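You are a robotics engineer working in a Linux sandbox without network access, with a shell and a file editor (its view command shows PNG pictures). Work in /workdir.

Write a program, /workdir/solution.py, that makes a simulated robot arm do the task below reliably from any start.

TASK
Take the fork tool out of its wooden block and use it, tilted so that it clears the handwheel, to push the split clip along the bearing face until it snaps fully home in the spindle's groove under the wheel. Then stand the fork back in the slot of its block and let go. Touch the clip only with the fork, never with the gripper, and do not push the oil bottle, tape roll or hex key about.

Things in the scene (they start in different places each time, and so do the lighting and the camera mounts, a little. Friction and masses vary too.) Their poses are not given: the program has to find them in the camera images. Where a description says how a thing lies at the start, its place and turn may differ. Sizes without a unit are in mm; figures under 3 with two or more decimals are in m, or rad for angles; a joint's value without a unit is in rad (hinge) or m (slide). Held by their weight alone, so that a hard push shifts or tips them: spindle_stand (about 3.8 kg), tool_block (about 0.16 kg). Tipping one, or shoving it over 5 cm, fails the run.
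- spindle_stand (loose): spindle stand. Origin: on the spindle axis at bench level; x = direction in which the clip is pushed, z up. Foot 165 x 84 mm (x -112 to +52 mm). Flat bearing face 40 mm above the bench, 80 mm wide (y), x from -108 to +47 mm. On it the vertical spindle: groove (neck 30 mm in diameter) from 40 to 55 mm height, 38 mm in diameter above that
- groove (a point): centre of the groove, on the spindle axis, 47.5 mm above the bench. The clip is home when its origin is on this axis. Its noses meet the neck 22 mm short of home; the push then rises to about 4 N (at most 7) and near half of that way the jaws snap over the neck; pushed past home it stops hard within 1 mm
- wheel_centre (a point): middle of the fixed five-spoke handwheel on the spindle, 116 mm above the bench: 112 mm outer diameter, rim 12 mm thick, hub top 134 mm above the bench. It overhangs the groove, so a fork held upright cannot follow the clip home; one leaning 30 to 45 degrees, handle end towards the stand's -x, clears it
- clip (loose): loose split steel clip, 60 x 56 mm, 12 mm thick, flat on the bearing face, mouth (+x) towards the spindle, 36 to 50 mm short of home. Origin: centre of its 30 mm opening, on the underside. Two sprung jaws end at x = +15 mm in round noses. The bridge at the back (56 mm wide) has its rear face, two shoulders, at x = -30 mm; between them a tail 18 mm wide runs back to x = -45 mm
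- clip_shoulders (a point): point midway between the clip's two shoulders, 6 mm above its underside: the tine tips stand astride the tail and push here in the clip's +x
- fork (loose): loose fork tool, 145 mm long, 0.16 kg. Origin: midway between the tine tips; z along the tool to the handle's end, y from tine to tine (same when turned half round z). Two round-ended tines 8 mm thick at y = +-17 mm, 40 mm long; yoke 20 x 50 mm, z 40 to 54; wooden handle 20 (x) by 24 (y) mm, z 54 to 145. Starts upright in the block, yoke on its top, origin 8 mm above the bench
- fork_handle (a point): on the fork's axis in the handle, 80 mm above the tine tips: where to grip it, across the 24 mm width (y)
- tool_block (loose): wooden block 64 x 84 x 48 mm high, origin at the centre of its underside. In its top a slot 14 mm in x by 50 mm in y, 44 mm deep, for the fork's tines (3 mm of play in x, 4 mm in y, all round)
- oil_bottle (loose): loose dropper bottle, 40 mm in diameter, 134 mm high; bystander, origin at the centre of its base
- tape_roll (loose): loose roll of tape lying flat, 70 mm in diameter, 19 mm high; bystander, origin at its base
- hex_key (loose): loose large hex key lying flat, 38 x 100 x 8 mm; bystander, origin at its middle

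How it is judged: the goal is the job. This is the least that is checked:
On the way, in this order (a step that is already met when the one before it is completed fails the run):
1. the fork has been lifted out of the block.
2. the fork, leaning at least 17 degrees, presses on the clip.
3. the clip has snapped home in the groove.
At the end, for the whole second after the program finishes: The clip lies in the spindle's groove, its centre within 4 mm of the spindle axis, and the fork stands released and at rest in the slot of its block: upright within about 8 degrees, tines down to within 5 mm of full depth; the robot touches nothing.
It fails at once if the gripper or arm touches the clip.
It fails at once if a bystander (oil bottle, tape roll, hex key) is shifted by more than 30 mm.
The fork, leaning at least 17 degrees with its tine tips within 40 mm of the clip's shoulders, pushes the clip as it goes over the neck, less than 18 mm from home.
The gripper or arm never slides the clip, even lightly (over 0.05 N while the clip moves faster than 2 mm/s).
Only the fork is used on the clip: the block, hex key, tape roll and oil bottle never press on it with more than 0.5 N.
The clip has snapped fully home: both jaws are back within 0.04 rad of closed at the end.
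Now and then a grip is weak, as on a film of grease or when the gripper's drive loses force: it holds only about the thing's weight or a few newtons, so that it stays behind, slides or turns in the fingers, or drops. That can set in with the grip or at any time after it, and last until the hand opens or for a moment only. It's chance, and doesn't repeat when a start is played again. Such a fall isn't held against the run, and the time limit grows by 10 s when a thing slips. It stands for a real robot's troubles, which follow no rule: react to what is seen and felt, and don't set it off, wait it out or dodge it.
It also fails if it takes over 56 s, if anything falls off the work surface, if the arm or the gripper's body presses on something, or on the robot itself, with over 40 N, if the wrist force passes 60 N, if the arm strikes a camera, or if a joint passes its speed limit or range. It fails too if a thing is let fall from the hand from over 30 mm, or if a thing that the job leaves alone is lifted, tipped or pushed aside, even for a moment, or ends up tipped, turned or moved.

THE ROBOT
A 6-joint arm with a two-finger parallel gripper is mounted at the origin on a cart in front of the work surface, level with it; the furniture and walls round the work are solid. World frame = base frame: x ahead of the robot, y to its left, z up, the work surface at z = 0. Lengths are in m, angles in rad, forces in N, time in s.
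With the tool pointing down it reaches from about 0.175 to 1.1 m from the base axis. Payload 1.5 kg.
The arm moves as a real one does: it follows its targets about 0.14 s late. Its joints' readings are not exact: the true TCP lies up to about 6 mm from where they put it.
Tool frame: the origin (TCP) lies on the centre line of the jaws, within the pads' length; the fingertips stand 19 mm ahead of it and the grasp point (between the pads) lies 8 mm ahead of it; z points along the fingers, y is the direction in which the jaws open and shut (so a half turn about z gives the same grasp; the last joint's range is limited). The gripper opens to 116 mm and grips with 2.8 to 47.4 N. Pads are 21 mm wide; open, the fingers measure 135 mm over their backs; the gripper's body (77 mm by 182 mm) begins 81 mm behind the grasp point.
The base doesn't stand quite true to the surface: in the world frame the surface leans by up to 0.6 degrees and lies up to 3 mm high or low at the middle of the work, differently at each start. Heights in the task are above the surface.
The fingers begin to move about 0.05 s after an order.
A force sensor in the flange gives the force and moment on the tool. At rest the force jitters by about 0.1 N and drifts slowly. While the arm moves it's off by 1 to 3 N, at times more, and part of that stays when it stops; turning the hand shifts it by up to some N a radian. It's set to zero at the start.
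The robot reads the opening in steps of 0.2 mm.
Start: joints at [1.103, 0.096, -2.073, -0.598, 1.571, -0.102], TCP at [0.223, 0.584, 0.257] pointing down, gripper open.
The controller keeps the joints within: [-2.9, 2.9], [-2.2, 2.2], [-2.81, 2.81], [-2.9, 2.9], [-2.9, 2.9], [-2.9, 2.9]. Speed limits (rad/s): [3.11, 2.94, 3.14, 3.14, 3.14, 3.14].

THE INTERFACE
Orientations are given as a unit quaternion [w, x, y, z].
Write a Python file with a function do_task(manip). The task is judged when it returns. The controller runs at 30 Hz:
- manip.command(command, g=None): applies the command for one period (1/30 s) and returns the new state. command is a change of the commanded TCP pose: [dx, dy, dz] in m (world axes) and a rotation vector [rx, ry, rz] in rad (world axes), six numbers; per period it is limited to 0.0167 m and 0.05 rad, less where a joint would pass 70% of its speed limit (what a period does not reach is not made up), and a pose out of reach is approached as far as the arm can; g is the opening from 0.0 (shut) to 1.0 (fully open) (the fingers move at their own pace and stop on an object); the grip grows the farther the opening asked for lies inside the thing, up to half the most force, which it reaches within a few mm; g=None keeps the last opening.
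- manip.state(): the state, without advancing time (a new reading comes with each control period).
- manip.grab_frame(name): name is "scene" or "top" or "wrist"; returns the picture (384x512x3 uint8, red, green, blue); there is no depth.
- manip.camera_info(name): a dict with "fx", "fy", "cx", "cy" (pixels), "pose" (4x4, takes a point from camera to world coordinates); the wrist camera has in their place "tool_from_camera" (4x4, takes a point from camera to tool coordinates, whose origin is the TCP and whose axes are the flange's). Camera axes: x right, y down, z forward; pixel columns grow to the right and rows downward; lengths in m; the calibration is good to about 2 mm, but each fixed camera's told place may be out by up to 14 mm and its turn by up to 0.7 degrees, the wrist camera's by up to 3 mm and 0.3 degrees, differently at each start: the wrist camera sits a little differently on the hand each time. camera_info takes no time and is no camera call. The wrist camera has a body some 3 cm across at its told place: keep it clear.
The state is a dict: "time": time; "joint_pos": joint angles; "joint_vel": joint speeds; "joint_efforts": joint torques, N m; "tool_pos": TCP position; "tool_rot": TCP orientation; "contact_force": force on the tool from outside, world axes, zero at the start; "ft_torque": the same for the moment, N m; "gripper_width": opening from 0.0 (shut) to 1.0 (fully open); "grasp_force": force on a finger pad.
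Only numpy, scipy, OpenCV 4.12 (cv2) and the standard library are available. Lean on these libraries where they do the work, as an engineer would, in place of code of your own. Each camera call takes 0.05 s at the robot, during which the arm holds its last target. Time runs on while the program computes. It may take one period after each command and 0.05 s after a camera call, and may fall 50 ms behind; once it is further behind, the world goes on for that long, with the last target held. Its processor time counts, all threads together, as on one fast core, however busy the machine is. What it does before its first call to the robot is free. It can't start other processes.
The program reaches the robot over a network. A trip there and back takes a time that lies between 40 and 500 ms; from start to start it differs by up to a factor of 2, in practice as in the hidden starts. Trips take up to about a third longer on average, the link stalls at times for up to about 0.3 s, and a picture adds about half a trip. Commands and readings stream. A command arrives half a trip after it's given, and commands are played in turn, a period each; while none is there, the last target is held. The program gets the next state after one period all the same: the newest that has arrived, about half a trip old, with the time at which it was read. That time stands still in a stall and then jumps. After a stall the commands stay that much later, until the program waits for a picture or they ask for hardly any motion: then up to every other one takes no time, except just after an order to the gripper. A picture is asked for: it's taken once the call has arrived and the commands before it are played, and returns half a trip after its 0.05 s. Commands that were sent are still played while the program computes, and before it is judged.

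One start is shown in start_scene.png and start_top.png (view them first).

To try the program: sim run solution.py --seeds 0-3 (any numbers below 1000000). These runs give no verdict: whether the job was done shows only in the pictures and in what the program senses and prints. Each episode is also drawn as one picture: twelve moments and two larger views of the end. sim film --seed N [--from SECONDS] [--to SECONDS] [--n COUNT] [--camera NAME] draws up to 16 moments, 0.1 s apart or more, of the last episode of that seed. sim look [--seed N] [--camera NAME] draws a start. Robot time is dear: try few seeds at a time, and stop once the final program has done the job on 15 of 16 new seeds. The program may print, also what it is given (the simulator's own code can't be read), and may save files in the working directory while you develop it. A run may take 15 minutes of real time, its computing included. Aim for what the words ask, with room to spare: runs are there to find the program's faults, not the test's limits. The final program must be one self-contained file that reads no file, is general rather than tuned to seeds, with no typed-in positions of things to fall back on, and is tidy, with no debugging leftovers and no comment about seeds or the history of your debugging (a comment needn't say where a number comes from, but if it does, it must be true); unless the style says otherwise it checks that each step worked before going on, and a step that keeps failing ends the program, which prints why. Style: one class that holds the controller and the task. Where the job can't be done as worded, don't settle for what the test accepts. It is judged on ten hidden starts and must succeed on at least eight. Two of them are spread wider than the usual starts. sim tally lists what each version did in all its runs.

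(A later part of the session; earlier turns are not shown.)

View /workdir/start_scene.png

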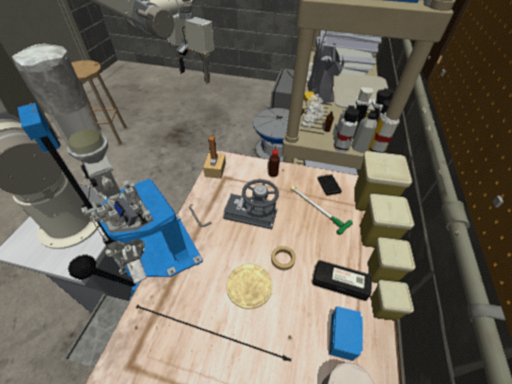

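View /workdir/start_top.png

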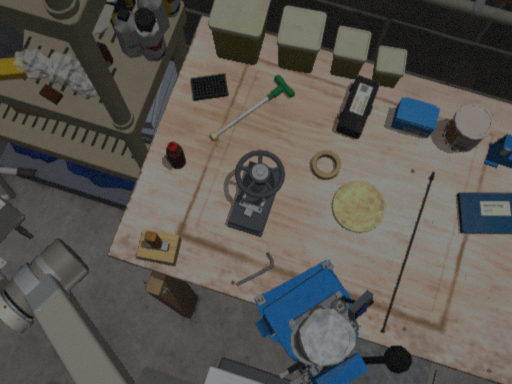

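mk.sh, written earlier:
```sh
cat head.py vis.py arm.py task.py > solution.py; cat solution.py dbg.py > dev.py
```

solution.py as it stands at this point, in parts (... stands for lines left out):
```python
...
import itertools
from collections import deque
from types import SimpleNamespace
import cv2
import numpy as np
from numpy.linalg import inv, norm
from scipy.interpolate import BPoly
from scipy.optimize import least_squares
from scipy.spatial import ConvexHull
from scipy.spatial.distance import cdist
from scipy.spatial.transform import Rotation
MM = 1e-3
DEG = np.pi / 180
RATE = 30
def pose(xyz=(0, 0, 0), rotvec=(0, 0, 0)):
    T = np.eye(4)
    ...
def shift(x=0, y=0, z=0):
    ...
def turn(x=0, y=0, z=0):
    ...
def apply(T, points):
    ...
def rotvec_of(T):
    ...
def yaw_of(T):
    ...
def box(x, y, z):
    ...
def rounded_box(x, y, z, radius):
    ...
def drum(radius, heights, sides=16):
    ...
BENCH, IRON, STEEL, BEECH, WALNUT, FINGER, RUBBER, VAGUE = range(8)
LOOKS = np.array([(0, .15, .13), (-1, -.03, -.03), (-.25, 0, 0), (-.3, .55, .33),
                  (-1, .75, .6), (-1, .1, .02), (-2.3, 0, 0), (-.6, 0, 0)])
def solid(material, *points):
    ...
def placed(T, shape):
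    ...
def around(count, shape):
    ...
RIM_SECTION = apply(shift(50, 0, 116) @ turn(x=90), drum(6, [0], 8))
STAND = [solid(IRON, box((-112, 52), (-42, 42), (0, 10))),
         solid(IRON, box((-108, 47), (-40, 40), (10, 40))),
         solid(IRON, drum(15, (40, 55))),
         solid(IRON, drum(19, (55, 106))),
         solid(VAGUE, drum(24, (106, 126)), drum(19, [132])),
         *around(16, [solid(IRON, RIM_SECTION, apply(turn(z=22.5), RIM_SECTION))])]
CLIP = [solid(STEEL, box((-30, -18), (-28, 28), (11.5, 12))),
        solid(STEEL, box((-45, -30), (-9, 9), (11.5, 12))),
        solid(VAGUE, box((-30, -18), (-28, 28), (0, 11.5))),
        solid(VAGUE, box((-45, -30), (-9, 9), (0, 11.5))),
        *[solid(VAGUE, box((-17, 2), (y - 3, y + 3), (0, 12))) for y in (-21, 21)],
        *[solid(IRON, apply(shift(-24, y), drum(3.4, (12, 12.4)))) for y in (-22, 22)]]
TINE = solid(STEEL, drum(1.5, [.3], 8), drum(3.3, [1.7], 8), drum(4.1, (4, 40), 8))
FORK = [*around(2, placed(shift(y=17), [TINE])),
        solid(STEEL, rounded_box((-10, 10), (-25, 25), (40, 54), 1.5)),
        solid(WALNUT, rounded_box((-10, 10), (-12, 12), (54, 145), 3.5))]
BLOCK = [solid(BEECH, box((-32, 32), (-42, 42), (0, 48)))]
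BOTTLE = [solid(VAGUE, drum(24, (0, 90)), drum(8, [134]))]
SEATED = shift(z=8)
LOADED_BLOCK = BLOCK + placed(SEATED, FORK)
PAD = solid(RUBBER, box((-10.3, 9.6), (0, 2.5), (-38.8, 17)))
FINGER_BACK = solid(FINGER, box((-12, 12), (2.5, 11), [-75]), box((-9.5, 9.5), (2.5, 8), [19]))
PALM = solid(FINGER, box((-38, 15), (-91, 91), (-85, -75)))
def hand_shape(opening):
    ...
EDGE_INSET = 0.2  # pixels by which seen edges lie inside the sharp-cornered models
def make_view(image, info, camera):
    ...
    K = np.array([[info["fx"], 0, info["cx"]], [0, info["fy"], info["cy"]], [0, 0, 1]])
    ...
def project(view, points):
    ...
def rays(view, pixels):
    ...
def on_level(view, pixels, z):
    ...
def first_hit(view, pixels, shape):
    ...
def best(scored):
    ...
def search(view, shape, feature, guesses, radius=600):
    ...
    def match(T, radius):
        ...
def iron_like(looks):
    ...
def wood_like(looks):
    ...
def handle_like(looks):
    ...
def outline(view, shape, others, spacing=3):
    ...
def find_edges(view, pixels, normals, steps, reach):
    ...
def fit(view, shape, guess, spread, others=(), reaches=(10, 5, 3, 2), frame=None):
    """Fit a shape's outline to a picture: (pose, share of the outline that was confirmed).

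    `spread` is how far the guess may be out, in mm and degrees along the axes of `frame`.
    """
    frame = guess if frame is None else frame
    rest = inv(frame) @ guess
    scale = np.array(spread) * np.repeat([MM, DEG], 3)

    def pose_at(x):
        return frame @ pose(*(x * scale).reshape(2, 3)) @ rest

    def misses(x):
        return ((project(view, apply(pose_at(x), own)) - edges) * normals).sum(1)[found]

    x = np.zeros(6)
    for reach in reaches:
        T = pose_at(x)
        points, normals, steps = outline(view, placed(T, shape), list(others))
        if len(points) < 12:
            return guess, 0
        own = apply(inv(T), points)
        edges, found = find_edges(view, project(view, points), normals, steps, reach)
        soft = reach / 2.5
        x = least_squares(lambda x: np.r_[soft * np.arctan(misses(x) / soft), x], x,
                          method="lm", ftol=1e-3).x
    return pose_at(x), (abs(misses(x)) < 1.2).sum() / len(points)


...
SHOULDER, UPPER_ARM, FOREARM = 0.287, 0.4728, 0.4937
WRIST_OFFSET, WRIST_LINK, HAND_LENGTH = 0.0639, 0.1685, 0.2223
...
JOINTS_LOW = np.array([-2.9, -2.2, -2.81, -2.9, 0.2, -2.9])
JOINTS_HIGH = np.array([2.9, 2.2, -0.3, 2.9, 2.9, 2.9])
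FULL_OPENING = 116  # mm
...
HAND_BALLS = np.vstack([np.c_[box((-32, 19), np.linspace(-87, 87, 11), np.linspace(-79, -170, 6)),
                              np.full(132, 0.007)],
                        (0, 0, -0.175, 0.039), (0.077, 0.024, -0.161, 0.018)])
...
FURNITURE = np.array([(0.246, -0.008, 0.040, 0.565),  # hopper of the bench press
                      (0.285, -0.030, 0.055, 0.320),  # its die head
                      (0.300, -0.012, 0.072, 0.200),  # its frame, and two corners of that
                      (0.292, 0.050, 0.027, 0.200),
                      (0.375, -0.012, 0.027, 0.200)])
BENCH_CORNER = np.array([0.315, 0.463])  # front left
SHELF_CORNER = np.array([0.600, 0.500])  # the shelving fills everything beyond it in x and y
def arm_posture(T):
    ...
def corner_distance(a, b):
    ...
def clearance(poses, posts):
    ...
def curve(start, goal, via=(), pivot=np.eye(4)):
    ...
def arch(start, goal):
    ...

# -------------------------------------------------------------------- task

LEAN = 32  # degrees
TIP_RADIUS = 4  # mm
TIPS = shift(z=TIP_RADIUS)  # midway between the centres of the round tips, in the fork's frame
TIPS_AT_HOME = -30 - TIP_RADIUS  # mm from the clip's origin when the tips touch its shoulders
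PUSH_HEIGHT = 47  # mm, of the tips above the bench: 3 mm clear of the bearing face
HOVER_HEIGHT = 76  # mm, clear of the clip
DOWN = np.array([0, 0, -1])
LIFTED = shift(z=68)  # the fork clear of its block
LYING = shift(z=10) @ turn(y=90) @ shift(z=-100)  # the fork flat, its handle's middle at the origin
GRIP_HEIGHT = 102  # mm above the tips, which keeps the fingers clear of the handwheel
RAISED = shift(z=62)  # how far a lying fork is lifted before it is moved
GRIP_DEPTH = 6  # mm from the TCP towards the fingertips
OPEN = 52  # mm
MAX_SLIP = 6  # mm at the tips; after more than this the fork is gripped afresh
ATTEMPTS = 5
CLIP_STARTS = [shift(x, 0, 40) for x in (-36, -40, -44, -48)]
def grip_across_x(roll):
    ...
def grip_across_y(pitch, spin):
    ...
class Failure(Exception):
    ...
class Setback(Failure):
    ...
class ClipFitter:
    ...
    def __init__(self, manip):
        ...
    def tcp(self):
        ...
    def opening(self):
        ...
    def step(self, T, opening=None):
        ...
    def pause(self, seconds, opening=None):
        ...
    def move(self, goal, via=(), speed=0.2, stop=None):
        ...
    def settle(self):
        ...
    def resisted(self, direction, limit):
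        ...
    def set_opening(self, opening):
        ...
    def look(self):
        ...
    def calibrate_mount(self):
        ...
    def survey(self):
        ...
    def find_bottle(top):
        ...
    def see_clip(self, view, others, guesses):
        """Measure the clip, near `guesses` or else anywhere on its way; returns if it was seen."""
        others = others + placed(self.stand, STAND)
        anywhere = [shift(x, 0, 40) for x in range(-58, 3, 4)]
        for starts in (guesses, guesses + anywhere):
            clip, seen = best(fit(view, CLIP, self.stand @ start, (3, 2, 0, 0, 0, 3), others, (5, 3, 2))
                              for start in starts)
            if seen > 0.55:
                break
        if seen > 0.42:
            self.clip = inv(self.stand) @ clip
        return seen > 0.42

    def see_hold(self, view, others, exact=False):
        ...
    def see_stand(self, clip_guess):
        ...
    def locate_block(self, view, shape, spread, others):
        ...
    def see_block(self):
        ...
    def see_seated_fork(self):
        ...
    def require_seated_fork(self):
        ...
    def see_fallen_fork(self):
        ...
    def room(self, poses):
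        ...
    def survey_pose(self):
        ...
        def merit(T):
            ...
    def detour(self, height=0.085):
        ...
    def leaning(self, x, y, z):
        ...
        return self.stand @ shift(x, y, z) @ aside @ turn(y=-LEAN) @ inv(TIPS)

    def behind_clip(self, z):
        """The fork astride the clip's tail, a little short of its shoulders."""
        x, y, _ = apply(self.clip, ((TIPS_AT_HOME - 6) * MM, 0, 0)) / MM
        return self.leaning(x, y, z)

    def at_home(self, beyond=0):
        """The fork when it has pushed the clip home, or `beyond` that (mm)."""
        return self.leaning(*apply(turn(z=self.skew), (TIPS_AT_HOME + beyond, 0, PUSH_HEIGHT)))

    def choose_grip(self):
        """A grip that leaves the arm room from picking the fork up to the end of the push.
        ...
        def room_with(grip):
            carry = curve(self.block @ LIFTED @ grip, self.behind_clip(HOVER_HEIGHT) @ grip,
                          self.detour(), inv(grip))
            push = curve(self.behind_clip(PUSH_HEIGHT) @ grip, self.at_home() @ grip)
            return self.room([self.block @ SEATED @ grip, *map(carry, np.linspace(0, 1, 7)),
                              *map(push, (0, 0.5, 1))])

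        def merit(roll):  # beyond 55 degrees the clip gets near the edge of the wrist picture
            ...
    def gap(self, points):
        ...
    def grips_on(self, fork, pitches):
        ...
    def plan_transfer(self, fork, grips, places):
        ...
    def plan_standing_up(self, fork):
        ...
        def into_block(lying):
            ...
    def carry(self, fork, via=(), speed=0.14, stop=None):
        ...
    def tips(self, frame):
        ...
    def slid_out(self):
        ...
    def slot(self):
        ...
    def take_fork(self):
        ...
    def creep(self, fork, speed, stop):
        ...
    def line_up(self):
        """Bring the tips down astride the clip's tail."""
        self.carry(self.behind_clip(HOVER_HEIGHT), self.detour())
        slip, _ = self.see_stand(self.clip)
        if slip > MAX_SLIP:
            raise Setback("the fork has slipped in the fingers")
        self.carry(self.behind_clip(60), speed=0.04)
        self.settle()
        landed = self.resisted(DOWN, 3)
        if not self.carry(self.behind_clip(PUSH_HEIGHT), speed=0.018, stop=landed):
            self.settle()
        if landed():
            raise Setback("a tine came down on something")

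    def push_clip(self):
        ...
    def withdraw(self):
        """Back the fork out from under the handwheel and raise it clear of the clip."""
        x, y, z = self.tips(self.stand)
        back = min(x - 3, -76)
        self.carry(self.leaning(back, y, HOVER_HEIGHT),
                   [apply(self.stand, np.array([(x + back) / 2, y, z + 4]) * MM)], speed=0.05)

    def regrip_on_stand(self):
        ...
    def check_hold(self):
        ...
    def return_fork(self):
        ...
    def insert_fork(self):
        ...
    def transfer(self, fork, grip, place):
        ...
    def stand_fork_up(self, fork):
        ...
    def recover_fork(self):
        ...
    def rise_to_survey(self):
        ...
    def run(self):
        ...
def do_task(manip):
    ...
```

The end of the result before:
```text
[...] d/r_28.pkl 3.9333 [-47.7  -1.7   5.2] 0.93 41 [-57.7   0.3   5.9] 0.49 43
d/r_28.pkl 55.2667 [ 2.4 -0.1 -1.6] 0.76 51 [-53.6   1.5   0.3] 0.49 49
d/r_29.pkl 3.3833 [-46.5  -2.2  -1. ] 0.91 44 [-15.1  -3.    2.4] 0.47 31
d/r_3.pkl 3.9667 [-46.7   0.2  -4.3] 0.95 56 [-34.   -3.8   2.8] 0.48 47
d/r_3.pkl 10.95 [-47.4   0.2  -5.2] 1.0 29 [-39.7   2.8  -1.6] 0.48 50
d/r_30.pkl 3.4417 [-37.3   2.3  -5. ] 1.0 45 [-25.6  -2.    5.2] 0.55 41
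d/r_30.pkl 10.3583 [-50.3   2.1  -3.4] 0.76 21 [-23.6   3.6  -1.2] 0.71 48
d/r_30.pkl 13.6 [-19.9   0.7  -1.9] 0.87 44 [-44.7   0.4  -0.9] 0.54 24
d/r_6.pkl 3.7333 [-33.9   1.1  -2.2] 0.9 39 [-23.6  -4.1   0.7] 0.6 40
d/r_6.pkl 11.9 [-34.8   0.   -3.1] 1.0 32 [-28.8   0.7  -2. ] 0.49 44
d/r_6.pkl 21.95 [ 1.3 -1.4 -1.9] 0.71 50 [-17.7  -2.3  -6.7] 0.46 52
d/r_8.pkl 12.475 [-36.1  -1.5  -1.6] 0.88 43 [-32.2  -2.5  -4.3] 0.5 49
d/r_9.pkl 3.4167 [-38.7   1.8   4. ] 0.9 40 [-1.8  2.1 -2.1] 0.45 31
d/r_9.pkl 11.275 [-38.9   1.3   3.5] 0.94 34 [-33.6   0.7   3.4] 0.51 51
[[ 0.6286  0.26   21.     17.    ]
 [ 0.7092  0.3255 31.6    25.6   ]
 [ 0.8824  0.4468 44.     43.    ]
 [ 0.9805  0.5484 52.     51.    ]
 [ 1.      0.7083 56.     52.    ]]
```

```bash
cd /workdir; python3 - <<'E'
s=open('vis.py').read()
s=s.replace("    return pose_at(x), (abs(misses(x)) < 1.2).sum() / len(points)","    # A short outline is matched by chance more easily, so it scores a little lower.\n    return pose_at(x), (abs(misses(x)) < 1.2).sum() / (len(points) + 6)")
open('vis.py','w').write(s)
s=open('task.py').read()
s=s.replace("            if seen > 0.55:\n                break","            if seen > 0.62:\n                break").replace("0.42","0.5")
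s=s.replace("self.behind_clip(HOVER_HEIGHT)","self.hovering()").replace('''    def at_home(''','''    def hovering(self):
        """The fork above the clip and well behind the handwheel."""
        x, y, _ = apply(self.clip, (TIPS_AT_START * MM, 0, 0)) / MM
        return self.leaning(min(x, HOVER_X), y, HOVER_HEIGHT)

    def at_home(''').replace("(TIPS_AT_HOME - 6) * MM","TIPS_AT_START * MM").replace("min(x - 3, -76)","min(x - 3, HOVER_X)")
open('task.py','w').write(s)
s=open('arm.py').read()
s=s.replace("HOVER_HEIGHT = 76  # mm, clear of the clip","HOVER_X, HOVER_HEIGHT = -76, 76  # mm in the stand's frame, clear of handwheel and clip").replace("PUSH_HEIGHT = 47","TIPS_AT_START = TIPS_AT_HOME - 6\nPUSH_HEIGHT = 47")
open('arm.py','w').write(s)
E
cat > head.py <<'E'
"""Push the split clip into the spindle's groove with the fork, and put the fork back.

The top camera finds the things roughly. The wrist camera then measures them, and the fork in
the fingers, by fitting the outlines of their known shapes. The hand leans sideways by as much
as keeps the arm between the bench press and the shelving. After a slip the fork goes back into
its block and is gripped afresh.
"""
E
sh mk.sh; awk 'length>100{print FILENAME": "FNR}' solution.py; sed -n '/- arm and furniture/,$p' solution.py | head -150
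```

```bash
cd /workdir; cat task.py
```

```text
solution.py: 502
solution.py: 570
solution.py: 590
solution.py: 675
solution.py: 676
solution.py: 746
solution.py: 747
solution.py: 754
solution.py: 767
# ------------------------------------------------------- arm and furniture

SHOULDER, UPPER_ARM, FOREARM = 0.287, 0.4728, 0.4937
WRIST_OFFSET, WRIST_LINK, HAND_LENGTH = 0.0639, 0.1685, 0.2223
# Joint ranges, narrowed to keep the elbow and the wrist away from their singular postures.
JOINTS_LOW = np.array([-2.9, -2.2, -2.81, -2.9, 0.2, -2.9])
JOINTS_HIGH = np.array([2.9, 2.2, -0.3, 2.9, 2.9, 2.9])
FULL_OPENING = 116  # mm
# The gripper's body and the wrist camera as balls in the tool frame: x, y, z, radius.
HAND_BALLS = np.vstack([np.c_[box((-32, 19), np.linspace(-87, 87, 11), np.linspace(-79, -170, 6)),
                              np.full(132, 0.007)],
                        (0, 0, -0.175, 0.039), (0.077, 0.024, -0.161, 0.018)])
# The cell's fixed furniture as upright posts: x, y, radius, height.
FURNITURE = np.array([(0.246, -0.008, 0.040, 0.565),  # hopper of the bench press
                      (0.285, -0.030, 0.055, 0.320),  # its die head
                      (0.300, -0.012, 0.072, 0.200),  # its frame, and two corners of that
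                      (0.292, 0.050, 0.027, 0.200),
                      (0.375, -0.012, 0.027, 0.200)])
BENCH_CORNER = np.array([0.315, 0.463])  # front left
SHELF_CORNER = np.array([0.600, 0.500])  # the shelving fills everything beyond it in x and y


def arm_posture(T):
    """For a TCP pose: the joint angles, and the arm as balls."""
    wrist = apply(T, (0, 0, -HAND_LENGTH))
    q1 = np.arctan2(wrist[1], wrist[0]) - np.arcsin(min(WRIST_OFFSET / norm(wrist[:2]), 1))
    ahead, left, up = pose(rotvec=(0, 0, q1))[:3, :3].T
    link = np.cross(T[:3, 2], left)
    link /= norm(link)
    shoulder, knuckle = SHOULDER * up, wrist - WRIST_LINK * link
    end = knuckle - WRIST_OFFSET * left
    span = end - shoulder
    bend = np.arccos(np.clip((span @ span - UPPER_ARM ** 2 - FOREARM ** 2)
                             / (2 * UPPER_ARM * FOREARM), -1, 1))
    q2 = (np.arctan2(span @ ahead, span[2])
          - np.arctan2(FOREARM * np.sin(bend), UPPER_ARM + FOREARM * np.cos(bend)))
    q4 = np.arctan2(link @ ahead, link[2]) - q2 - bend
    q6 = np.arctan2(-link @ T[:3, 1], link @ T[:3, 0])
    elbow = shoulder + UPPER_ARM * (np.sin(q2) * ahead + np.cos(q2) * up)
    limbs = [(shoulder, elbow, 0.055, 8), (elbow + 0.005 * left, end + 0.005 * left, 0.03, 20),
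             (end - 0.04 * left, knuckle, 0.04, 4), (knuckle, wrist, 0.03, 6),
             (wrist - 0.03 * T[:3, 2], wrist + 0.05 * T[:3, 2], 0.03, 3)]
    balls = [np.linspace((*a, radius), (*b, radius), count) for a, b, radius, count in limbs]
    balls.append(np.c_[apply(T, HAND_BALLS[:, :3]), HAND_BALLS[:, 3]])
    return np.array([q1, q2, -bend, q4, np.arccos(-T[:3, 2] @ left), q6]), np.vstack(balls)


def corner_distance(a, b):
    """Signed distance to a square edge, from the signed distances to its two faces."""
    return np.hypot(np.maximum(a, 0), np.maximum(b, 0)) + np.minimum(np.maximum(a, b), 0)


def clearance(poses, posts):
    """Least room (m) that the arm has at any of the TCP poses; joint slack counts as room."""
    joints, balls = zip(*map(arm_posture, poses))
    slack = np.minimum(joints - JOINTS_LOW, JOINTS_HIGH - joints).min()
    x, y, z, radius = np.vstack(balls).T[:, :, None]
    posts = np.vstack([FURNITURE, *posts])
    to_posts = corner_distance(np.hypot(x - posts[:, 0], y - posts[:, 1]) - posts[:, 2],
                               z - posts[:, 3])
    to_shelf = corner_distance(SHELF_CORNER[0] - x, SHELF_CORNER[1] - y)
    return min((np.c_[to_posts, to_shelf, z] - radius).min(), 0.3 * slack)


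def curve(start, goal, via=(), pivot=np.eye(4)):
    """TCP pose as a function of 0..1: the `pivot` frame runs on a Bezier curve led by `via`."""
    spin = arm_posture(goal)[0][5] - arm_posture(start)[0][5]
    if abs(spin) > 2.4:  # the shortest turn might run the last joint into its stop
        unspun = curve(start, goal @ turn(z=-spin / DEG), via)
        return lambda u: unspun(u) @ turn(z=u * spin / DEG)
    a, b, back = start @ pivot, goal @ pivot, inv(pivot)
    line = BPoly(np.array([a[:3, 3], *via, b[:3, 3]])[:, None], [0, 1])
    rotvec = rotvec_of(b @ inv(a))
    return lambda u: pose(line(u), u * rotvec) @ pose(-a[:3, 3]) @ a @ back


def arch(start, goal):
    """Leading points for a curve that goes up from one pose, over the work, and down to another."""
    return [(*T[:2, 3], max(T[2, 3], 0.26)) for T in (start, start, goal, goal)]


# -------------------------------------------------------------------- task

LEAN = 32  # degrees
TIP_RADIUS = 4  # mm
TIPS = shift(z=TIP_RADIUS)  # midway between the centres of the round tips, in the fork's frame
TIPS_AT_HOME = -30 - TIP_RADIUS  # mm from the clip's origin when the tips touch its shoulders
TIPS_AT_START = TIPS_AT_HOME - 6
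PUSH_HEIGHT = 47  # mm, of the tips above the bench: 3 mm clear of the bearing face
HOVER_X, HOVER_HEIGHT = -76, 76  # mm in the stand's frame, clear of handwheel and clip
DOWN = np.array([0, 0, -1])
LIFTED = shift(z=68)  # the fork clear of its block
LYING = shift(z=10) @ turn(y=90) @ shift(z=-100)  # the fork flat, its handle's middle at the origin
GRIP_HEIGHT = 102  # mm above the tips, which keeps the fingers clear of the handwheel
RAISED = shift(z=62)  # how far a lying fork is lifted before it is moved
GRIP_DEPTH = 6  # mm from the TCP towards the fingertips
OPEN = 52  # mm
MAX_SLIP = 6  # mm at the tips; after more than this the fork is gripped afresh
ATTEMPTS = 5
CLIP_STARTS = [shift(x, 0, 40) for x in (-36, -40, -44, -48)]


def grip_across_x(roll):
    """TCP pose in the fork's frame, with the hand leaning towards the fork's +y."""
    return shift(z=GRIP_HEIGHT) @ turn(x=-roll) @ turn(z=90) @ turn(x=180) @ shift(z=-GRIP_DEPTH)


def grip_across_y(pitch, spin):
    """The same for a fork that lies flat: the fingertips stay 4 mm above the bench."""
    rise = 7 * np.sin(pitch * DEG) + 9.5 * abs(np.cos(pitch * DEG)) - 6
    return shift(-rise, 0, 90) @ turn(y=-pitch) @ turn(x=180) @ turn(z=spin) @ shift(z=-12)


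class Failure(Exception):
    """A step did not work."""


class Setback(Failure):
    """A step did not work, but may after the fork has been put back and gripped afresh."""


class ClipFitter:
    """Controller and task. Poses are 4x4 matrices in the frame of the arm's own readings."""

    def __init__(self, manip):
        self.manip = manip
        self.state = manip.state()
        self.target = self.tcp
        self.forces = deque(maxlen=RATE)
        self.lens = manip.camera_info("wrist")
        self.mount = self.lens["tool_from_camera"]
        self.stand = self.block = self.bottle = None
        self.clip = None  # in the stand's frame
        self.hold = None  # the fork in the tool frame, while it is held
        self.skew = 0  # degrees by which the pushing fork is turned to make room for the arm
        self.clip_home = self.fork_lost = self.hold_unsure = False

    # ---- controller

    @property
    def tcp(self):
        rotation = Rotation.from_quat(self.state["tool_rot"], scalar_first=True)
        return pose(self.state["tool_pos"], rotation.as_rotvec())

    @property
    def opening(self):
        return self.state["gripper_width"] * FULL_OPENING

    def step(self, T, opening=None):
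        change = np.r_[T[:3, 3] - self.target[:3, 3], rotvec_of(T @ inv(self.target))]
```

```text


class Failure(Exception):
    """A step did not work."""


class Setback(Failure):
    """A step did not work, but may after the fork has been put back and gripped afresh."""


class ClipFitter:
    """Controller and task. Poses are 4x4 matrices in the frame of the arm's own readings."""

    def __init__(self, manip):
        self.manip = manip
        self.state = manip.state()
        self.target = self.tcp
        self.forces = deque(maxlen=RATE)
        self.lens = manip.camera_info("wrist")
        self.mount = self.lens["tool_from_camera"]
        self.stand = self.block = self.bottle = None
        self.clip = None  # in the stand's frame
        self.hold = None  # the fork in the tool frame, while it is held
        self.skew = 0  # degrees by which the pushing fork is turned to make room for the arm
        self.clip_home = self.fork_lost = self.hold_unsure = False

    # ---- controller

    @property
    def tcp(self):
        rotation = Rotation.from_quat(self.state["tool_rot"], scalar_first=True)
        return pose(self.state["tool_pos"], rotation.as_rotvec())

    @property
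    def opening(self):
        return self.state["gripper_width"] * FULL_OPENING

    def step(self, T, opening=None):
        change = np.r_[T[:3, 3] - self.target[:3, 3], rotvec_of(T @ inv(self.target))]
        self.state = self.manip.command(change, None if opening is None else opening / FULL_OPENING)
        self.target = T
        self.forces.append(self.state["contact_force"])
        if norm(self.forces[-1] - self.forces[0]) > 35:
            raise Failure("the hand has run into something")
        if self.hold is not None and self.opening < 12:
            self.hold, self.fork_lost = None, True
            raise Setback("the fork has left the fingers")

    def pause(self, seconds, opening=None):
        """Stay in place; returns the mean force on the tool."""
        forces = []
        for _ in range(round(seconds * RATE)):
            self.step(self.target, opening)
            forces.append(self.state["contact_force"])
        return np.mean(forces, axis=0)

    def move(self, goal, via=(), speed=0.2, stop=None):
        """Move smoothly, at a mean `speed`; returns True if `stop` cut the move short."""
        path = curve(self.target, goal, via, np.eye(4) if self.hold is None else self.hold)
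        knots = np.linspace(0, 1, 17)
        poses = np.array([path(u) for u in knots])
        lengths = norm(np.diff(poses[:, :3, 3], axis=0), axis=1)
        swings = abs(np.diff([arm_posture(T)[0] for T in poses], axis=0)).max(1)
        angle = norm(rotvec_of(goal @ inv(self.target)))
        spans = np.maximum(np.hypot(lengths / speed, swings / 1.15), angle / 16 / 0.85 + 1e-6)
        shares = np.r_[0, spans.cumsum()] / spans.sum()
        seconds = max(spans.sum(), np.sqrt(lengths.sum() / 0.12), np.sqrt(angle), 0.15)
        for phase in np.linspace(0, np.pi, round(seconds * RATE) + 1)[1:]:
            self.step(path(np.interp((1 - np.cos(phase)) / 2, shares, knots)))
            if stop is not None and stop():
                return True
        return False

    def settle(self):
        """Wait until the arm has reached its target and stands still."""
        for waited in range(2 * RATE):
            self.step(self.target)
            still = abs(self.state["joint_vel"]).max() < 0.012
            there = norm((self.tcp - self.target)[:3, 3]) < 1.5 * MM
            if still and waited >= (6 if there else RATE):
                return

    def resisted(self, direction, limit):
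        """A test for whether the force against `direction` has since grown by `limit`."""
        rest = self.pause(0.1)
        return lambda: (rest - self.state["contact_force"]) @ direction > limit

    def set_opening(self, opening):
        """Open or shut the fingers (mm) and wait for them to stop."""
        self.pause(0.3, opening)
        for _ in range(20):
            before, then = self.opening, self.state["time"]
            self.pause(0.1)
            done = abs(self.opening - opening) < 2 or self.state["grasp_force"] > 0.3
            if done and self.state["time"] > then and abs(self.opening - before) < 0.3:
                return

    # ---- seeing

    def look(self):
        """A wrist picture taken at rest, and the shapes of hand and bottle, which hide part of it."""
        self.settle()
        image = self.manip.grab_frame("wrist")
        self.state = self.manip.state()
        return (make_view(image, self.lens, self.tcp @ self.mount),
                placed(self.tcp, hand_shape(self.opening)) + placed(self.bottle, BOTTLE))

    def calibrate_mount(self):
        """Correct the wrist camera's place from where it sees the finger pads."""
        image, hand = self.manip.grab_frame("wrist"), hand_shape(self.opening)
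        pads = [piece for piece in hand if piece[0] == RUBBER]
        rest = [piece for piece in hand if piece[0] != RUBBER]
        mount = self.mount
        for reach in (10, 5, 2):
            error, seen = fit(make_view(image, self.lens, mount), pads, np.eye(4),
                              (4, 4, 4, 0, 0, 0), rest, [reach])
            mount = inv(error) @ mount
        if seen > 0.5:
            self.mount = mount

    def survey(self):
        """Find stand, block and bottle from above, then measure them with the wrist camera."""
        info = self.manip.camera_info("top")
        top = make_view(self.manip.grab_frame("top"), info, info["pose"])
        middle = pose(on_level(top, [(info["cx"], info["cy"])], 0)[0])
        turns = [middle @ turn(z=yaw) for yaw in range(-90, 270, 12)]
        stand, stand_score = search(top, STAND, iron_like, turns)
        block, block_score = search(top, LOADED_BLOCK, wood_like, turns[:15])
        if min(stand_score, block_score) < 0.55:
            raise Setback("the top camera does not show both the stand and the block")
        self.stand, _ = fit(top, STAND, stand, (10, 10, 0, 0, 0, 8), reaches=(4, 2))
        self.block, _ = fit(top, LOADED_BLOCK, block, (10, 10, 0, 0, 0, 8), reaches=(4, 2))
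        self.bottle = self.find_bottle(top)

        self.move(self.survey_pose())
        self.pause(0.4)
        view, hand = self.look()
        stand, _ = search(view, STAND, iron_like, [self.stand], 40)
        block, _ = search(view, LOADED_BLOCK, wood_like, [self.block], 40)
        # The top camera is out by much the same for both, so either search can guide both fits.
        errors = [pose((stand - self.stand)[:3, 3]), pose((block - self.block)[:3, 3])]
        (stand, stand_seen), (block, block_seen) = (
            best(fit(view, shape, error @ guess, (10, 10, 4, .3, .3, 5), hand) for error in errors)
            for shape, guess in ((STAND, self.stand), (LOADED_BLOCK, self.block)))
        if min(block_seen, stand_seen) < 0.45:
            raise Setback("the wrist camera does not confirm the stand and the block")
        self.bottle[:3, 3] += (block - self.block)[:3, 3]
        self.stand = stand
        self.block = block if block[:3, 0] @ stand[:3, 0] > 0 else block @ turn(z=180)
        if not self.see_clip(view, hand, CLIP_STARTS):
            raise Setback("the clip cannot be made out")
        self.pause(0.1)
        self.target = self.tcp  # the arm is at rest, so this is where the commands have put it

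    @staticmethod
    def find_bottle(top):
        """The bottle's red cap is the reddest spot outside the shelving."""
        red, green, _ = cv2.split(cv2.GaussianBlur(top.rgb, (0, 0), 2))
        rows, columns = np.indices(red.shape).reshape(2, -1)
        spots = on_level(top, np.c_[columns, rows], 0.105)
        redness = ((red - green) / (green + 20)).ravel()
        return pose(spots[np.where(spots[:, 1] < SHELF_CORNER[1], redness, 0).argmax()] * (1, 1, 0))

    def see_clip(self, view, others, guesses):
        """Measure the clip, near `guesses` or else anywhere on its way; returns if it was seen."""
        others = others + placed(self.stand, STAND)
        anywhere = [shift(x, 0, 40) for x in range(-58, 3, 4)]
        for starts in (guesses, guesses + anywhere):
            clip, seen = best(fit(view, CLIP, self.stand @ start, (3, 2, 0, 0, 0, 3), others, (5, 3, 2))
                              for start in starts)
            if seen > 0.62:
                break
        if seen > 0.5:
            self.clip = inv(self.stand) @ clip
        return seen > 0.5

    def see_hold(self, view, others, exact=False):
        """Measure how the fork sits in the fingers; returns how far (mm) it has moved in them.

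        Unless `exact`, a change of under two pixels is taken for noise.
        """
        before = self.tcp @ self.hold
        fork, seen = fit(view, FORK, before, (2, .5, 2, .4, 2, .4), others, frame=self.tcp)
        if seen < 0.88:
            guesses = [self.tcp @ turn(y=angle) @ self.hold @ shift(z=slide)
                       for angle in (0, -12, 12) for slide in (-40, -26, -12, 0, 12, 26)]
            guess, _ = best(fit(view, FORK, guess, (8, 0, 8, 0, 8, 0), others, (12, 4), self.tcp)
                            for guess in guesses)
            moved, moved_seen = fit(view, FORK, guess, (8, .5, 8, .4, 8, .4), others, frame=self.tcp)
            if moved_seen > seen + 0.05:
                fork, seen = moved, moved_seen
        handle = apply(inv(self.tcp) @ fork, box([0], [0], range(54, 146, 7)))
        pads = box([0], [0], range(-39, 18, 7))
        self.hold_unsure = seen < 0.5 or cdist(handle, pads).min() > 20 * MM
        if self.hold_unsure:
            raise Setback("the fork cannot be made out in the fingers")
        marks = box([0], [17], (0, 54, 145))
        change = project(view, apply(fork, marks)) - project(view, apply(before, marks))
        if norm(change, axis=1).mean() < 2 and not exact:
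            return 0
        self.hold = inv(self.tcp) @ fork
        return norm((fork - before)[:3, 3]) / MM

    def see_stand(self, clip_guess):
        """Measure fork, stand and clip; returns the fork's slip (mm) and if the clip was seen."""
        view, hand = self.look()
        others = hand + placed(self.block, BLOCK)
        clip = placed(self.stand @ clip_guess, CLIP)
        slip = self.see_hold(view, others + placed(self.stand, STAND) + clip)
        others += placed(self.tcp @ self.hold, FORK)
        stand, seen = fit(view, STAND, self.stand, (.7, .7, 2, .2, .2, .4), others + clip)
        if seen < 0.3:
            raise Setback("the stand cannot be made out")
        self.stand = stand
        return slip, self.see_clip(view, others, [clip_guess])

    def locate_block(self, view, shape, spread, others):
        """Measure the block, also if it has been nudged; returns whether it was seen."""
        block, seen = fit(view, shape, self.block, spread, others)
        if seen < 0.5:
            nudges = itertools.product(range(-45, 46, 15), repeat=2)
            block, seen = best(fit(view, BLOCK, self.block @ shift(*nudge), (10, 10, 0, 0, 0, 10),
                                   others, (16, 8, 3)) for nudge in nudges)
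        if seen >= 0.5:
            self.block = block
        return seen >= 0.5

    def see_block(self):
        """Measure the held fork and the block; returns the fork's slip (mm)."""
        view, others = self.look()
        slip = self.see_hold(view, others + placed(self.block, BLOCK), exact=True)
        others += placed(self.tcp @ self.hold, FORK)
        if not self.locate_block(view, BLOCK, (2, 2, .3, 0, 0, 2), others):
            raise Setback("the block cannot be made out")
        return slip

    def see_seated_fork(self):
        """Measure the block; returns the pose of the fork, or None if it is not seated there."""
        view, others = self.look()
        if not self.locate_block(view, LOADED_BLOCK, (1.5, 1.5, 3, .2, .2, 1), others):
            raise Setback("the block cannot be made out")
        fork, seen = fit(view, FORK, self.block @ SEATED, (1.5, 1.5, 0, 0, 0, 2),
                         others + placed(self.block, BLOCK), (8, 4, 2))
        return fork if seen > 0.5 and norm((inv(self.block) @ fork)[:2, 3]) < 6 * MM else None

    def require_seated_fork(self):
        fork = self.see_seated_fork()
        if fork is None:
            self.fork_lost = True
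            raise Setback("the fork is not standing in its block")
        return fork

    def see_fallen_fork(self):
        """The pose of a fork that lies flat on the bench."""
        view, hand = self.look()
        others = hand + placed(self.block, BLOCK) + placed(self.stand, STAND)
        bare = SimpleNamespace(**{**vars(view), "looks": view.looks.copy()})
        for _, corners, _ in others:
            hull = cv2.convexHull(project(view, corners).astype(np.int32))
            cv2.fillConvexPoly(bare.looks, hull, np.median(view.looks[::8, ::8], (0, 1)).tolist())
        middle = pose((self.stand + self.block)[:3, 3] / 2)
        guesses = [middle @ turn(z=yaw) @ LYING for yaw in range(0, 360, 12)]
        fork, _ = search(bare, FORK, handle_like, guesses)
        spots = [fork @ inv(LYING) @ turn(z=yaw) for yaw in (0, 180)]
        fork, seen = best(fit(view, FORK, spot @ LYING, (8, 8, 0, 0, 0, 8), others, frame=spot)
                          for spot in spots)
        if seen < 0.55:
            raise Failure("the fork has fallen and is not seen lying flat on the bench")
        return fork

    # ---- planning

    def room(self, poses):
        return clearance(poses, [(*self.stand[:2, 3], 0.056, 0.125), (*self.block[:2, 3], 0.05, 0.05),
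                                 (*self.bottle[:2, 3], 0.022, 0.095), (*self.bottle[:2, 3], 0.012, 0.134)])

    def survey_pose(self):
        """A pose with room for the arm from which the wrist camera sees both stand and block."""
        corners = np.vstack([piece[1] for piece in placed(self.stand, STAND[:2])
                             + placed(self.block, LOADED_BLOCK)])

        def merit(T):
            x, y, z = apply(inv(T @ self.mount), corners).T
            inside = np.min([0.6 - abs(x / z), y / z + 0.48, 0.16 - y / z])  # above the fingers
            return min(self.room([T]), 0.05) + 0.2 * min(inside, 0)

        centre = pose((apply(self.stand, (-0.03, 0, 0)) + self.block[:3, 3]) / 2)
        poses = [centre @ turn(z=yaw) @ turn(y=tilt) @ turn(x=180) @ shift(-ahead, -24, -distance)
                 for distance in (340, 400) for yaw in (90, 70) for tilt in (10, 20)
                 for ahead in (45, 15)]
        return max(poses, key=merit)

    def detour(self, height=0.085):
        """A point that leads the fork's tips round the back of the handwheel."""
        x, y, _ = apply(inv(self.stand), self.block[:3, 3])
        return [apply(self.stand, (min(x, -0.12), 0.8 * y, height))]

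    def leaning(self, x, y, z):
        """The fork's pose for pushing, with its tips at x, y, z (mm) in the stand's frame."""
        aside = turn(x=0.75 * self.skew, z=self.skew)
        return self.stand @ shift(x, y, z) @ aside @ turn(y=-LEAN) @ inv(TIPS)

    def behind_clip(self, z):
        """The fork astride the clip's tail, a little short of its shoulders."""
        x, y, _ = apply(self.clip, (TIPS_AT_START * MM, 0, 0)) / MM
        return self.leaning(x, y, z)

    def hovering(self):
        """The fork above the clip and well behind the handwheel."""
        x, y, _ = apply(self.clip, (TIPS_AT_START * MM, 0, 0)) / MM
        return self.leaning(min(x, HOVER_X), y, HOVER_HEIGHT)

    def at_home(self, beyond=0):
        """The fork when it has pushed the clip home, or `beyond` that (mm)."""
        return self.leaning(*apply(turn(z=self.skew), (TIPS_AT_HOME + beyond, 0, PUSH_HEIGHT)))

    def choose_grip(self):
        """A grip that leaves the arm room from picking the fork up to the end of the push.

        Gripped across its y, the fork would put the forearm into the bench press at most of
        the stand's places. Across its x the hand can lean sideways, away from the press.
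        """
        def room_with(grip):
            carry = curve(self.block @ LIFTED @ grip, self.hovering() @ grip,
                          self.detour(), inv(grip))
            push = curve(self.behind_clip(PUSH_HEIGHT) @ grip, self.at_home() @ grip)
            return self.room([self.block @ SEATED @ grip, *map(carry, np.linspace(0, 1, 7)),
                              *map(push, (0, 0.5, 1))])

        def merit(roll):  # beyond 55 degrees the clip gets near the edge of the wrist picture
            return min(room_with(grip_across_x(roll)), 0.035) - 1.2 * MM * max(roll - 55, 0)

        for self.skew in (0, -2, -4):
            roll = max((40, 45, 35, 50, 30, 55, 25, 60, 20, 65, 15), key=merit)
            grip = grip_across_x(max((roll, roll - 2.5, roll + 2.5), key=merit))
            room = room_with(grip)
            if room > 0.018:
                break
        if room < -0.01:
            raise Failure("no grip keeps the arm clear of the press, the shelving and the bottle")
        return grip

    def gap(self, points):
        """Least distance (m) of the points from the stand's base, the block and the bottle."""
        things = placed(self.stand, STAND[:2]) + placed(self.block, BLOCK) + placed(self.bottle, BOTTLE)
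        return min((points @ planes[:, :3].T + planes[:, 3]).max(1).min() for _, _, planes in things)

    def grips_on(self, fork, pitches):
        """The grips on a lying fork for which both fingers and arm have room."""
        fingertips = box((-10, 10), (-OPEN / 2 - 8, OPEN / 2 + 8), (0, 19))
        grips = [grip_across_y(pitch, spin) for spin in (180, 0) for pitch in pitches]
        return [grip for grip in grips
                if self.gap(apply(fork @ grip, fingertips)) > 0.003 and self.room([fork @ grip]) > 0.008]

    def plan_transfer(self, fork, grips, places):
        """A grip and a place to which the arm can take the lying fork with it, or None."""
        for grip, place in itertools.product(grips, places):
            start, goal = RAISED @ fork, RAISED @ place
            if self.room([place @ grip]) > 0.015:
                path = curve(start @ grip, goal @ grip, arch(start, goal)[1:3], inv(grip))
                if self.room(map(path, np.linspace(0, 1, 11))) > 0.008:
                    return grip, place
        return None

    def plan_standing_up(self, fork):
        """The transfers that get a lying fork into its block; it may need laying down anew first."""
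        seats = [self.block @ SEATED @ turn(z=yaw) for yaw in (0, 180)]

        def into_block(lying):
            return self.plan_transfer(lying, self.grips_on(lying, (45, 60, 30, 75)), seats)

        if direct := into_block(fork):
            return [direct]
        grips = self.grips_on(fork, (90, 105, 75, 120, 135))
        spots = sorted(itertools.product(np.arange(-0.12, 0.13, 0.03), repeat=2), key=norm)
        for spot, yaw in itertools.product(spots if grips else [], (140, 110, 170, 85, 195)):
            lying = pose(self.block[:3, 3] + (*spot, 0)) @ turn(z=yaw) @ LYING
            line = apply(lying, box([0], [0], range(0, 146, 29)))
            on_bench = ((line[:, :2] - BENCH_CORNER) * (1, -1)).min() > 0.01
            if on_bench and self.gap(line) > 0.03 and (second := into_block(lying)):
                if first := self.plan_transfer(fork, grips, [lying]):
                    return [first, second]
        raise Failure("the fork has fallen where the arm has no room to stand it up")

    # ---- steps of the job

    def carry(self, fork, via=(), speed=0.14, stop=None):
        """Move the held fork to a pose."""
        return self.move(fork @ inv(self.hold), via, speed, stop)

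    def tips(self, frame):
        """Where the held fork's tips are, in mm in `frame`."""
        return (inv(frame) @ self.tcp @ self.hold @ TIPS)[:3, 3] / MM

    def slid_out(self):
        """How much further up the handle (mm) the fingers are than where they gripped it."""
        return apply(inv(self.hold), (0, 0, GRIP_DEPTH * MM))[2] / MM - GRIP_HEIGHT

    def slot(self):
        """The block's frame, turned half round if the held fork is."""
        return self.block @ turn(z=180 * ((self.tcp @ self.hold)[:3, 0] @ self.block[:3, 0] < 0))

    def take_fork(self):
        grip = self.choose_grip()
        goal = self.block @ SEATED @ grip
        above = goal[:3, 3] + (0, 0, min(self.target[2, 3] - goal[2, 3], 0.14))
        self.step(self.target, OPEN)
        if norm(rotvec_of(goal @ inv(self.target))) > 65 * DEG:  # turn before nearing the handle
            self.move(shift(z=90) @ goal, [above + (0, 0, 0.05)])
            above = self.target[:3, 3]
        self.move(goal, [above] * 3, speed=0.17)
        fork = self.require_seated_fork()
        if abs((inv(self.tcp) @ fork @ grip)[:3, 3] / (4, 2, 4)).max() > MM:
            self.move(fork @ grip)
            self.settle()
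        self.set_opening(0)
        self.hold, self.hold_unsure = inv(self.tcp) @ fork, False
        self.carry(shift(z=60) @ self.target @ self.hold, speed=0.04)
        if self.see_block() > MAX_SLIP:
            raise Setback("the fork has slipped in the fingers")

    def creep(self, fork, speed, stop):
        """Move the held fork at a steady, slow pace until `stop`; returns whether that came."""
        goal = fork @ inv(self.hold)
        path = curve(self.target, goal)
        count = max(round(norm((goal - self.target)[:3, 3]) / speed * RATE), 5)
        for i in range(1, count + RATE // 2):
            self.step(path(min(i / count, 1)))
            if stop():
                return True
        return False

    def line_up(self):
        """Bring the tips down astride the clip's tail."""
        self.carry(self.hovering(), self.detour())
        slip, _ = self.see_stand(self.clip)
        if slip > MAX_SLIP:
            raise Setback("the fork has slipped in the fingers")
        self.carry(self.behind_clip(60), speed=0.04)
        self.settle()
        landed = self.resisted(DOWN, 3)
        if not self.carry(self.behind_clip(PUSH_HEIGHT), speed=0.018, stop=landed):
            self.settle()
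        if landed():
            raise Setback("a tine came down on something")

    def push_clip(self):
        """Push the clip over the neck and gently up to its stop, then look whether it is home."""
        jammed, at_stop = (self.resisted(self.stand[:3, 0], limit) for limit in (10, 3.5))
        stopped = (not self.carry(self.at_home(-2), speed=0.022, stop=jammed)
                   and self.creep(self.at_home(4), 0.004, at_stop))
        reached = self.tips(self.stand)[0] - TIPS_AT_HOME
        # Only a short way back at first: a loose fork stays behind, and must not leave the fingers.
        self.carry(shift(z=11) @ self.at_home(reached - 19), speed=0.04)
        slip, clip_seen = self.see_stand(shift(min(reached, 1), 0, 40) @ turn(z=self.skew))
        if clip_seen:
            x, y, _ = self.clip[:3, 3] / MM
            self.clip_home = -0.5 < x < 4.5 and abs(y) < 3.5
        else:
            self.clip_home = stopped and abs(reached) < 3 and slip < 3
        if not self.clip_home:
            raise Setback("the clip is not home")

    def withdraw(self):
        """Back the fork out from under the handwheel and raise it clear of the clip."""
        x, y, z = self.tips(self.stand)
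        back = min(x - 3, HOVER_X)
        self.carry(self.leaning(back, y, HOVER_HEIGHT),
                   [apply(self.stand, np.array([(x + back) / 2, y, z + 4]) * MM)], speed=0.05)

    def regrip_on_stand(self):
        """Take a new grip on a fork that has slid out until its tips rest on the stand."""
        slide = self.slid_out()
        fork = self.target @ self.hold
        holds_again = self.creep(fork @ shift(z=-slide), 0.012, self.resisted(-fork[:3, 2], 5))
        if not holds_again:
            self.hold = self.hold @ shift(z=slide)
            self.set_opening(27)  # the handle stays leaning on the lower finger
            self.set_opening(0)
        self.withdraw()
        self.see_stand(self.clip)

    def check_hold(self):
        view, others = self.look()
        self.see_hold(view, others + placed(self.block, BLOCK) + placed(self.stand, STAND))

    def return_fork(self):
        """From wherever the held fork is, stand it in its slot and let go."""
        if self.hold_unsure:  # it may be caught on something
            if norm(self.tips(self.stand)[:2]) < 70:
                self.withdraw()
            self.move(shift(z=35) @ self.target, speed=0.06)
            self.check_hold()
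        x, y, z = self.tips(self.stand)
        if x > -112 and abs(y) < 40 and z < 62:
            if self.slid_out() > 8:
                self.regrip_on_stand()
            else:
                self.withdraw()
        if norm(self.tips(self.block)[:2]) > 40:
            # Arrive high, so that a fork that slides down on the way still clears the block.
            self.carry(self.block @ shift(z=105), self.detour(0.105))
            self.check_hold()
        if self.tips(self.block)[2] > 80:
            self.carry(self.slot() @ LIFTED)
            self.see_block()
        self.insert_fork()
        self.move(shift(z=20) @ self.target)
        self.require_seated_fork()

    def insert_fork(self):
        """Lower the fork from above the block into the slot, and let go once it is seen seated."""
        slot = self.slot()
        x, y, z = self.tips(slot)
        if z > 46 or abs(x) > 6 or abs(y) > 8:
            if z < 54:
                self.carry(shift(z=60 - z) @ self.target @ self.hold, speed=0.05)
            self.carry(slot @ shift(z=54), speed=0.04)
            self.settle()
        self.carry(slot @ SEATED, speed=0.03, stop=self.resisted(DOWN, 4))
        self.see_block()
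        if norm(self.tips(slot @ SEATED @ TIPS)) > 6:
            self.carry(slot @ LIFTED, speed=0.05)
            self.see_block()
            raise Setback("the tines did not go into the slot")
        self.set_opening(OPEN)
        self.hold = None

    def transfer(self, fork, grip, place):
        """Pick the lying fork up and bring it over `place`."""
        above = shift(z=20) @ fork @ grip
        self.step(self.target, OPEN)
        self.move(above, arch(self.target, above), speed=0.25)
        self.settle()
        self.move(fork @ grip, speed=0.03, stop=self.resisted(DOWN, 4))
        self.set_opening(0)
        self.hold, self.hold_unsure = inv(self.tcp) @ fork, False
        self.carry(RAISED @ fork)
        self.carry(RAISED @ place, arch(fork, place)[1:3], speed=0.25)

    def stand_fork_up(self, fork):
        *turning, standing = self.plan_standing_up(fork)
        for grip, place in turning:
            self.transfer(fork, grip, place)
            self.carry(shift(z=15) @ place)
            self.settle()
            self.carry(place, speed=0.018, stop=self.resisted(DOWN, 4))
            self.set_opening(OPEN)
            self.hold, fork = None, place
        self.transfer(fork, *standing)
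        self.see_block()
        self.insert_fork()

    def recover_fork(self):
        """Look for a fork that has left the fingers, and stand it in its block again."""
        self.set_opening(OPEN)
        self.rise_to_survey()
        if self.see_seated_fork() is None:
            self.stand_fork_up(self.see_fallen_fork())
            self.move(shift(z=100) @ self.target)
            if self.clip_home:  # otherwise taking the fork again checks how it stands
                self.rise_to_survey()
                self.require_seated_fork()
        self.fork_lost = False

    def rise_to_survey(self):
        goal = self.survey_pose()
        self.move(goal, arch(self.target, goal)[:2], speed=0.25)
        self.set_opening(FULL_OPENING)

    def run(self):
        self.calibrate_mount()
        for _ in range(ATTEMPTS):
            try:
                if self.clip is None:
                    self.survey()
                if self.hold is not None:
                    self.return_fork()
                if self.fork_lost:
                    self.recover_fork()
                if not self.clip_home:
                    self.take_fork()
                    self.line_up()
                    self.push_clip()
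                    self.return_fork()
                return
            except Setback as setback:
                print(f"At {self.state['time']:.1f} s: {setback}.")
        raise Failure(f"{ATTEMPTS} attempts went wrong")


def do_task(manip):
    try:
        ClipFitter(manip).run()
        print("Done: the clip is home and the fork stands in its block.")
    except Failure as failure:
        print(f"Stopped: {failure}.")
```

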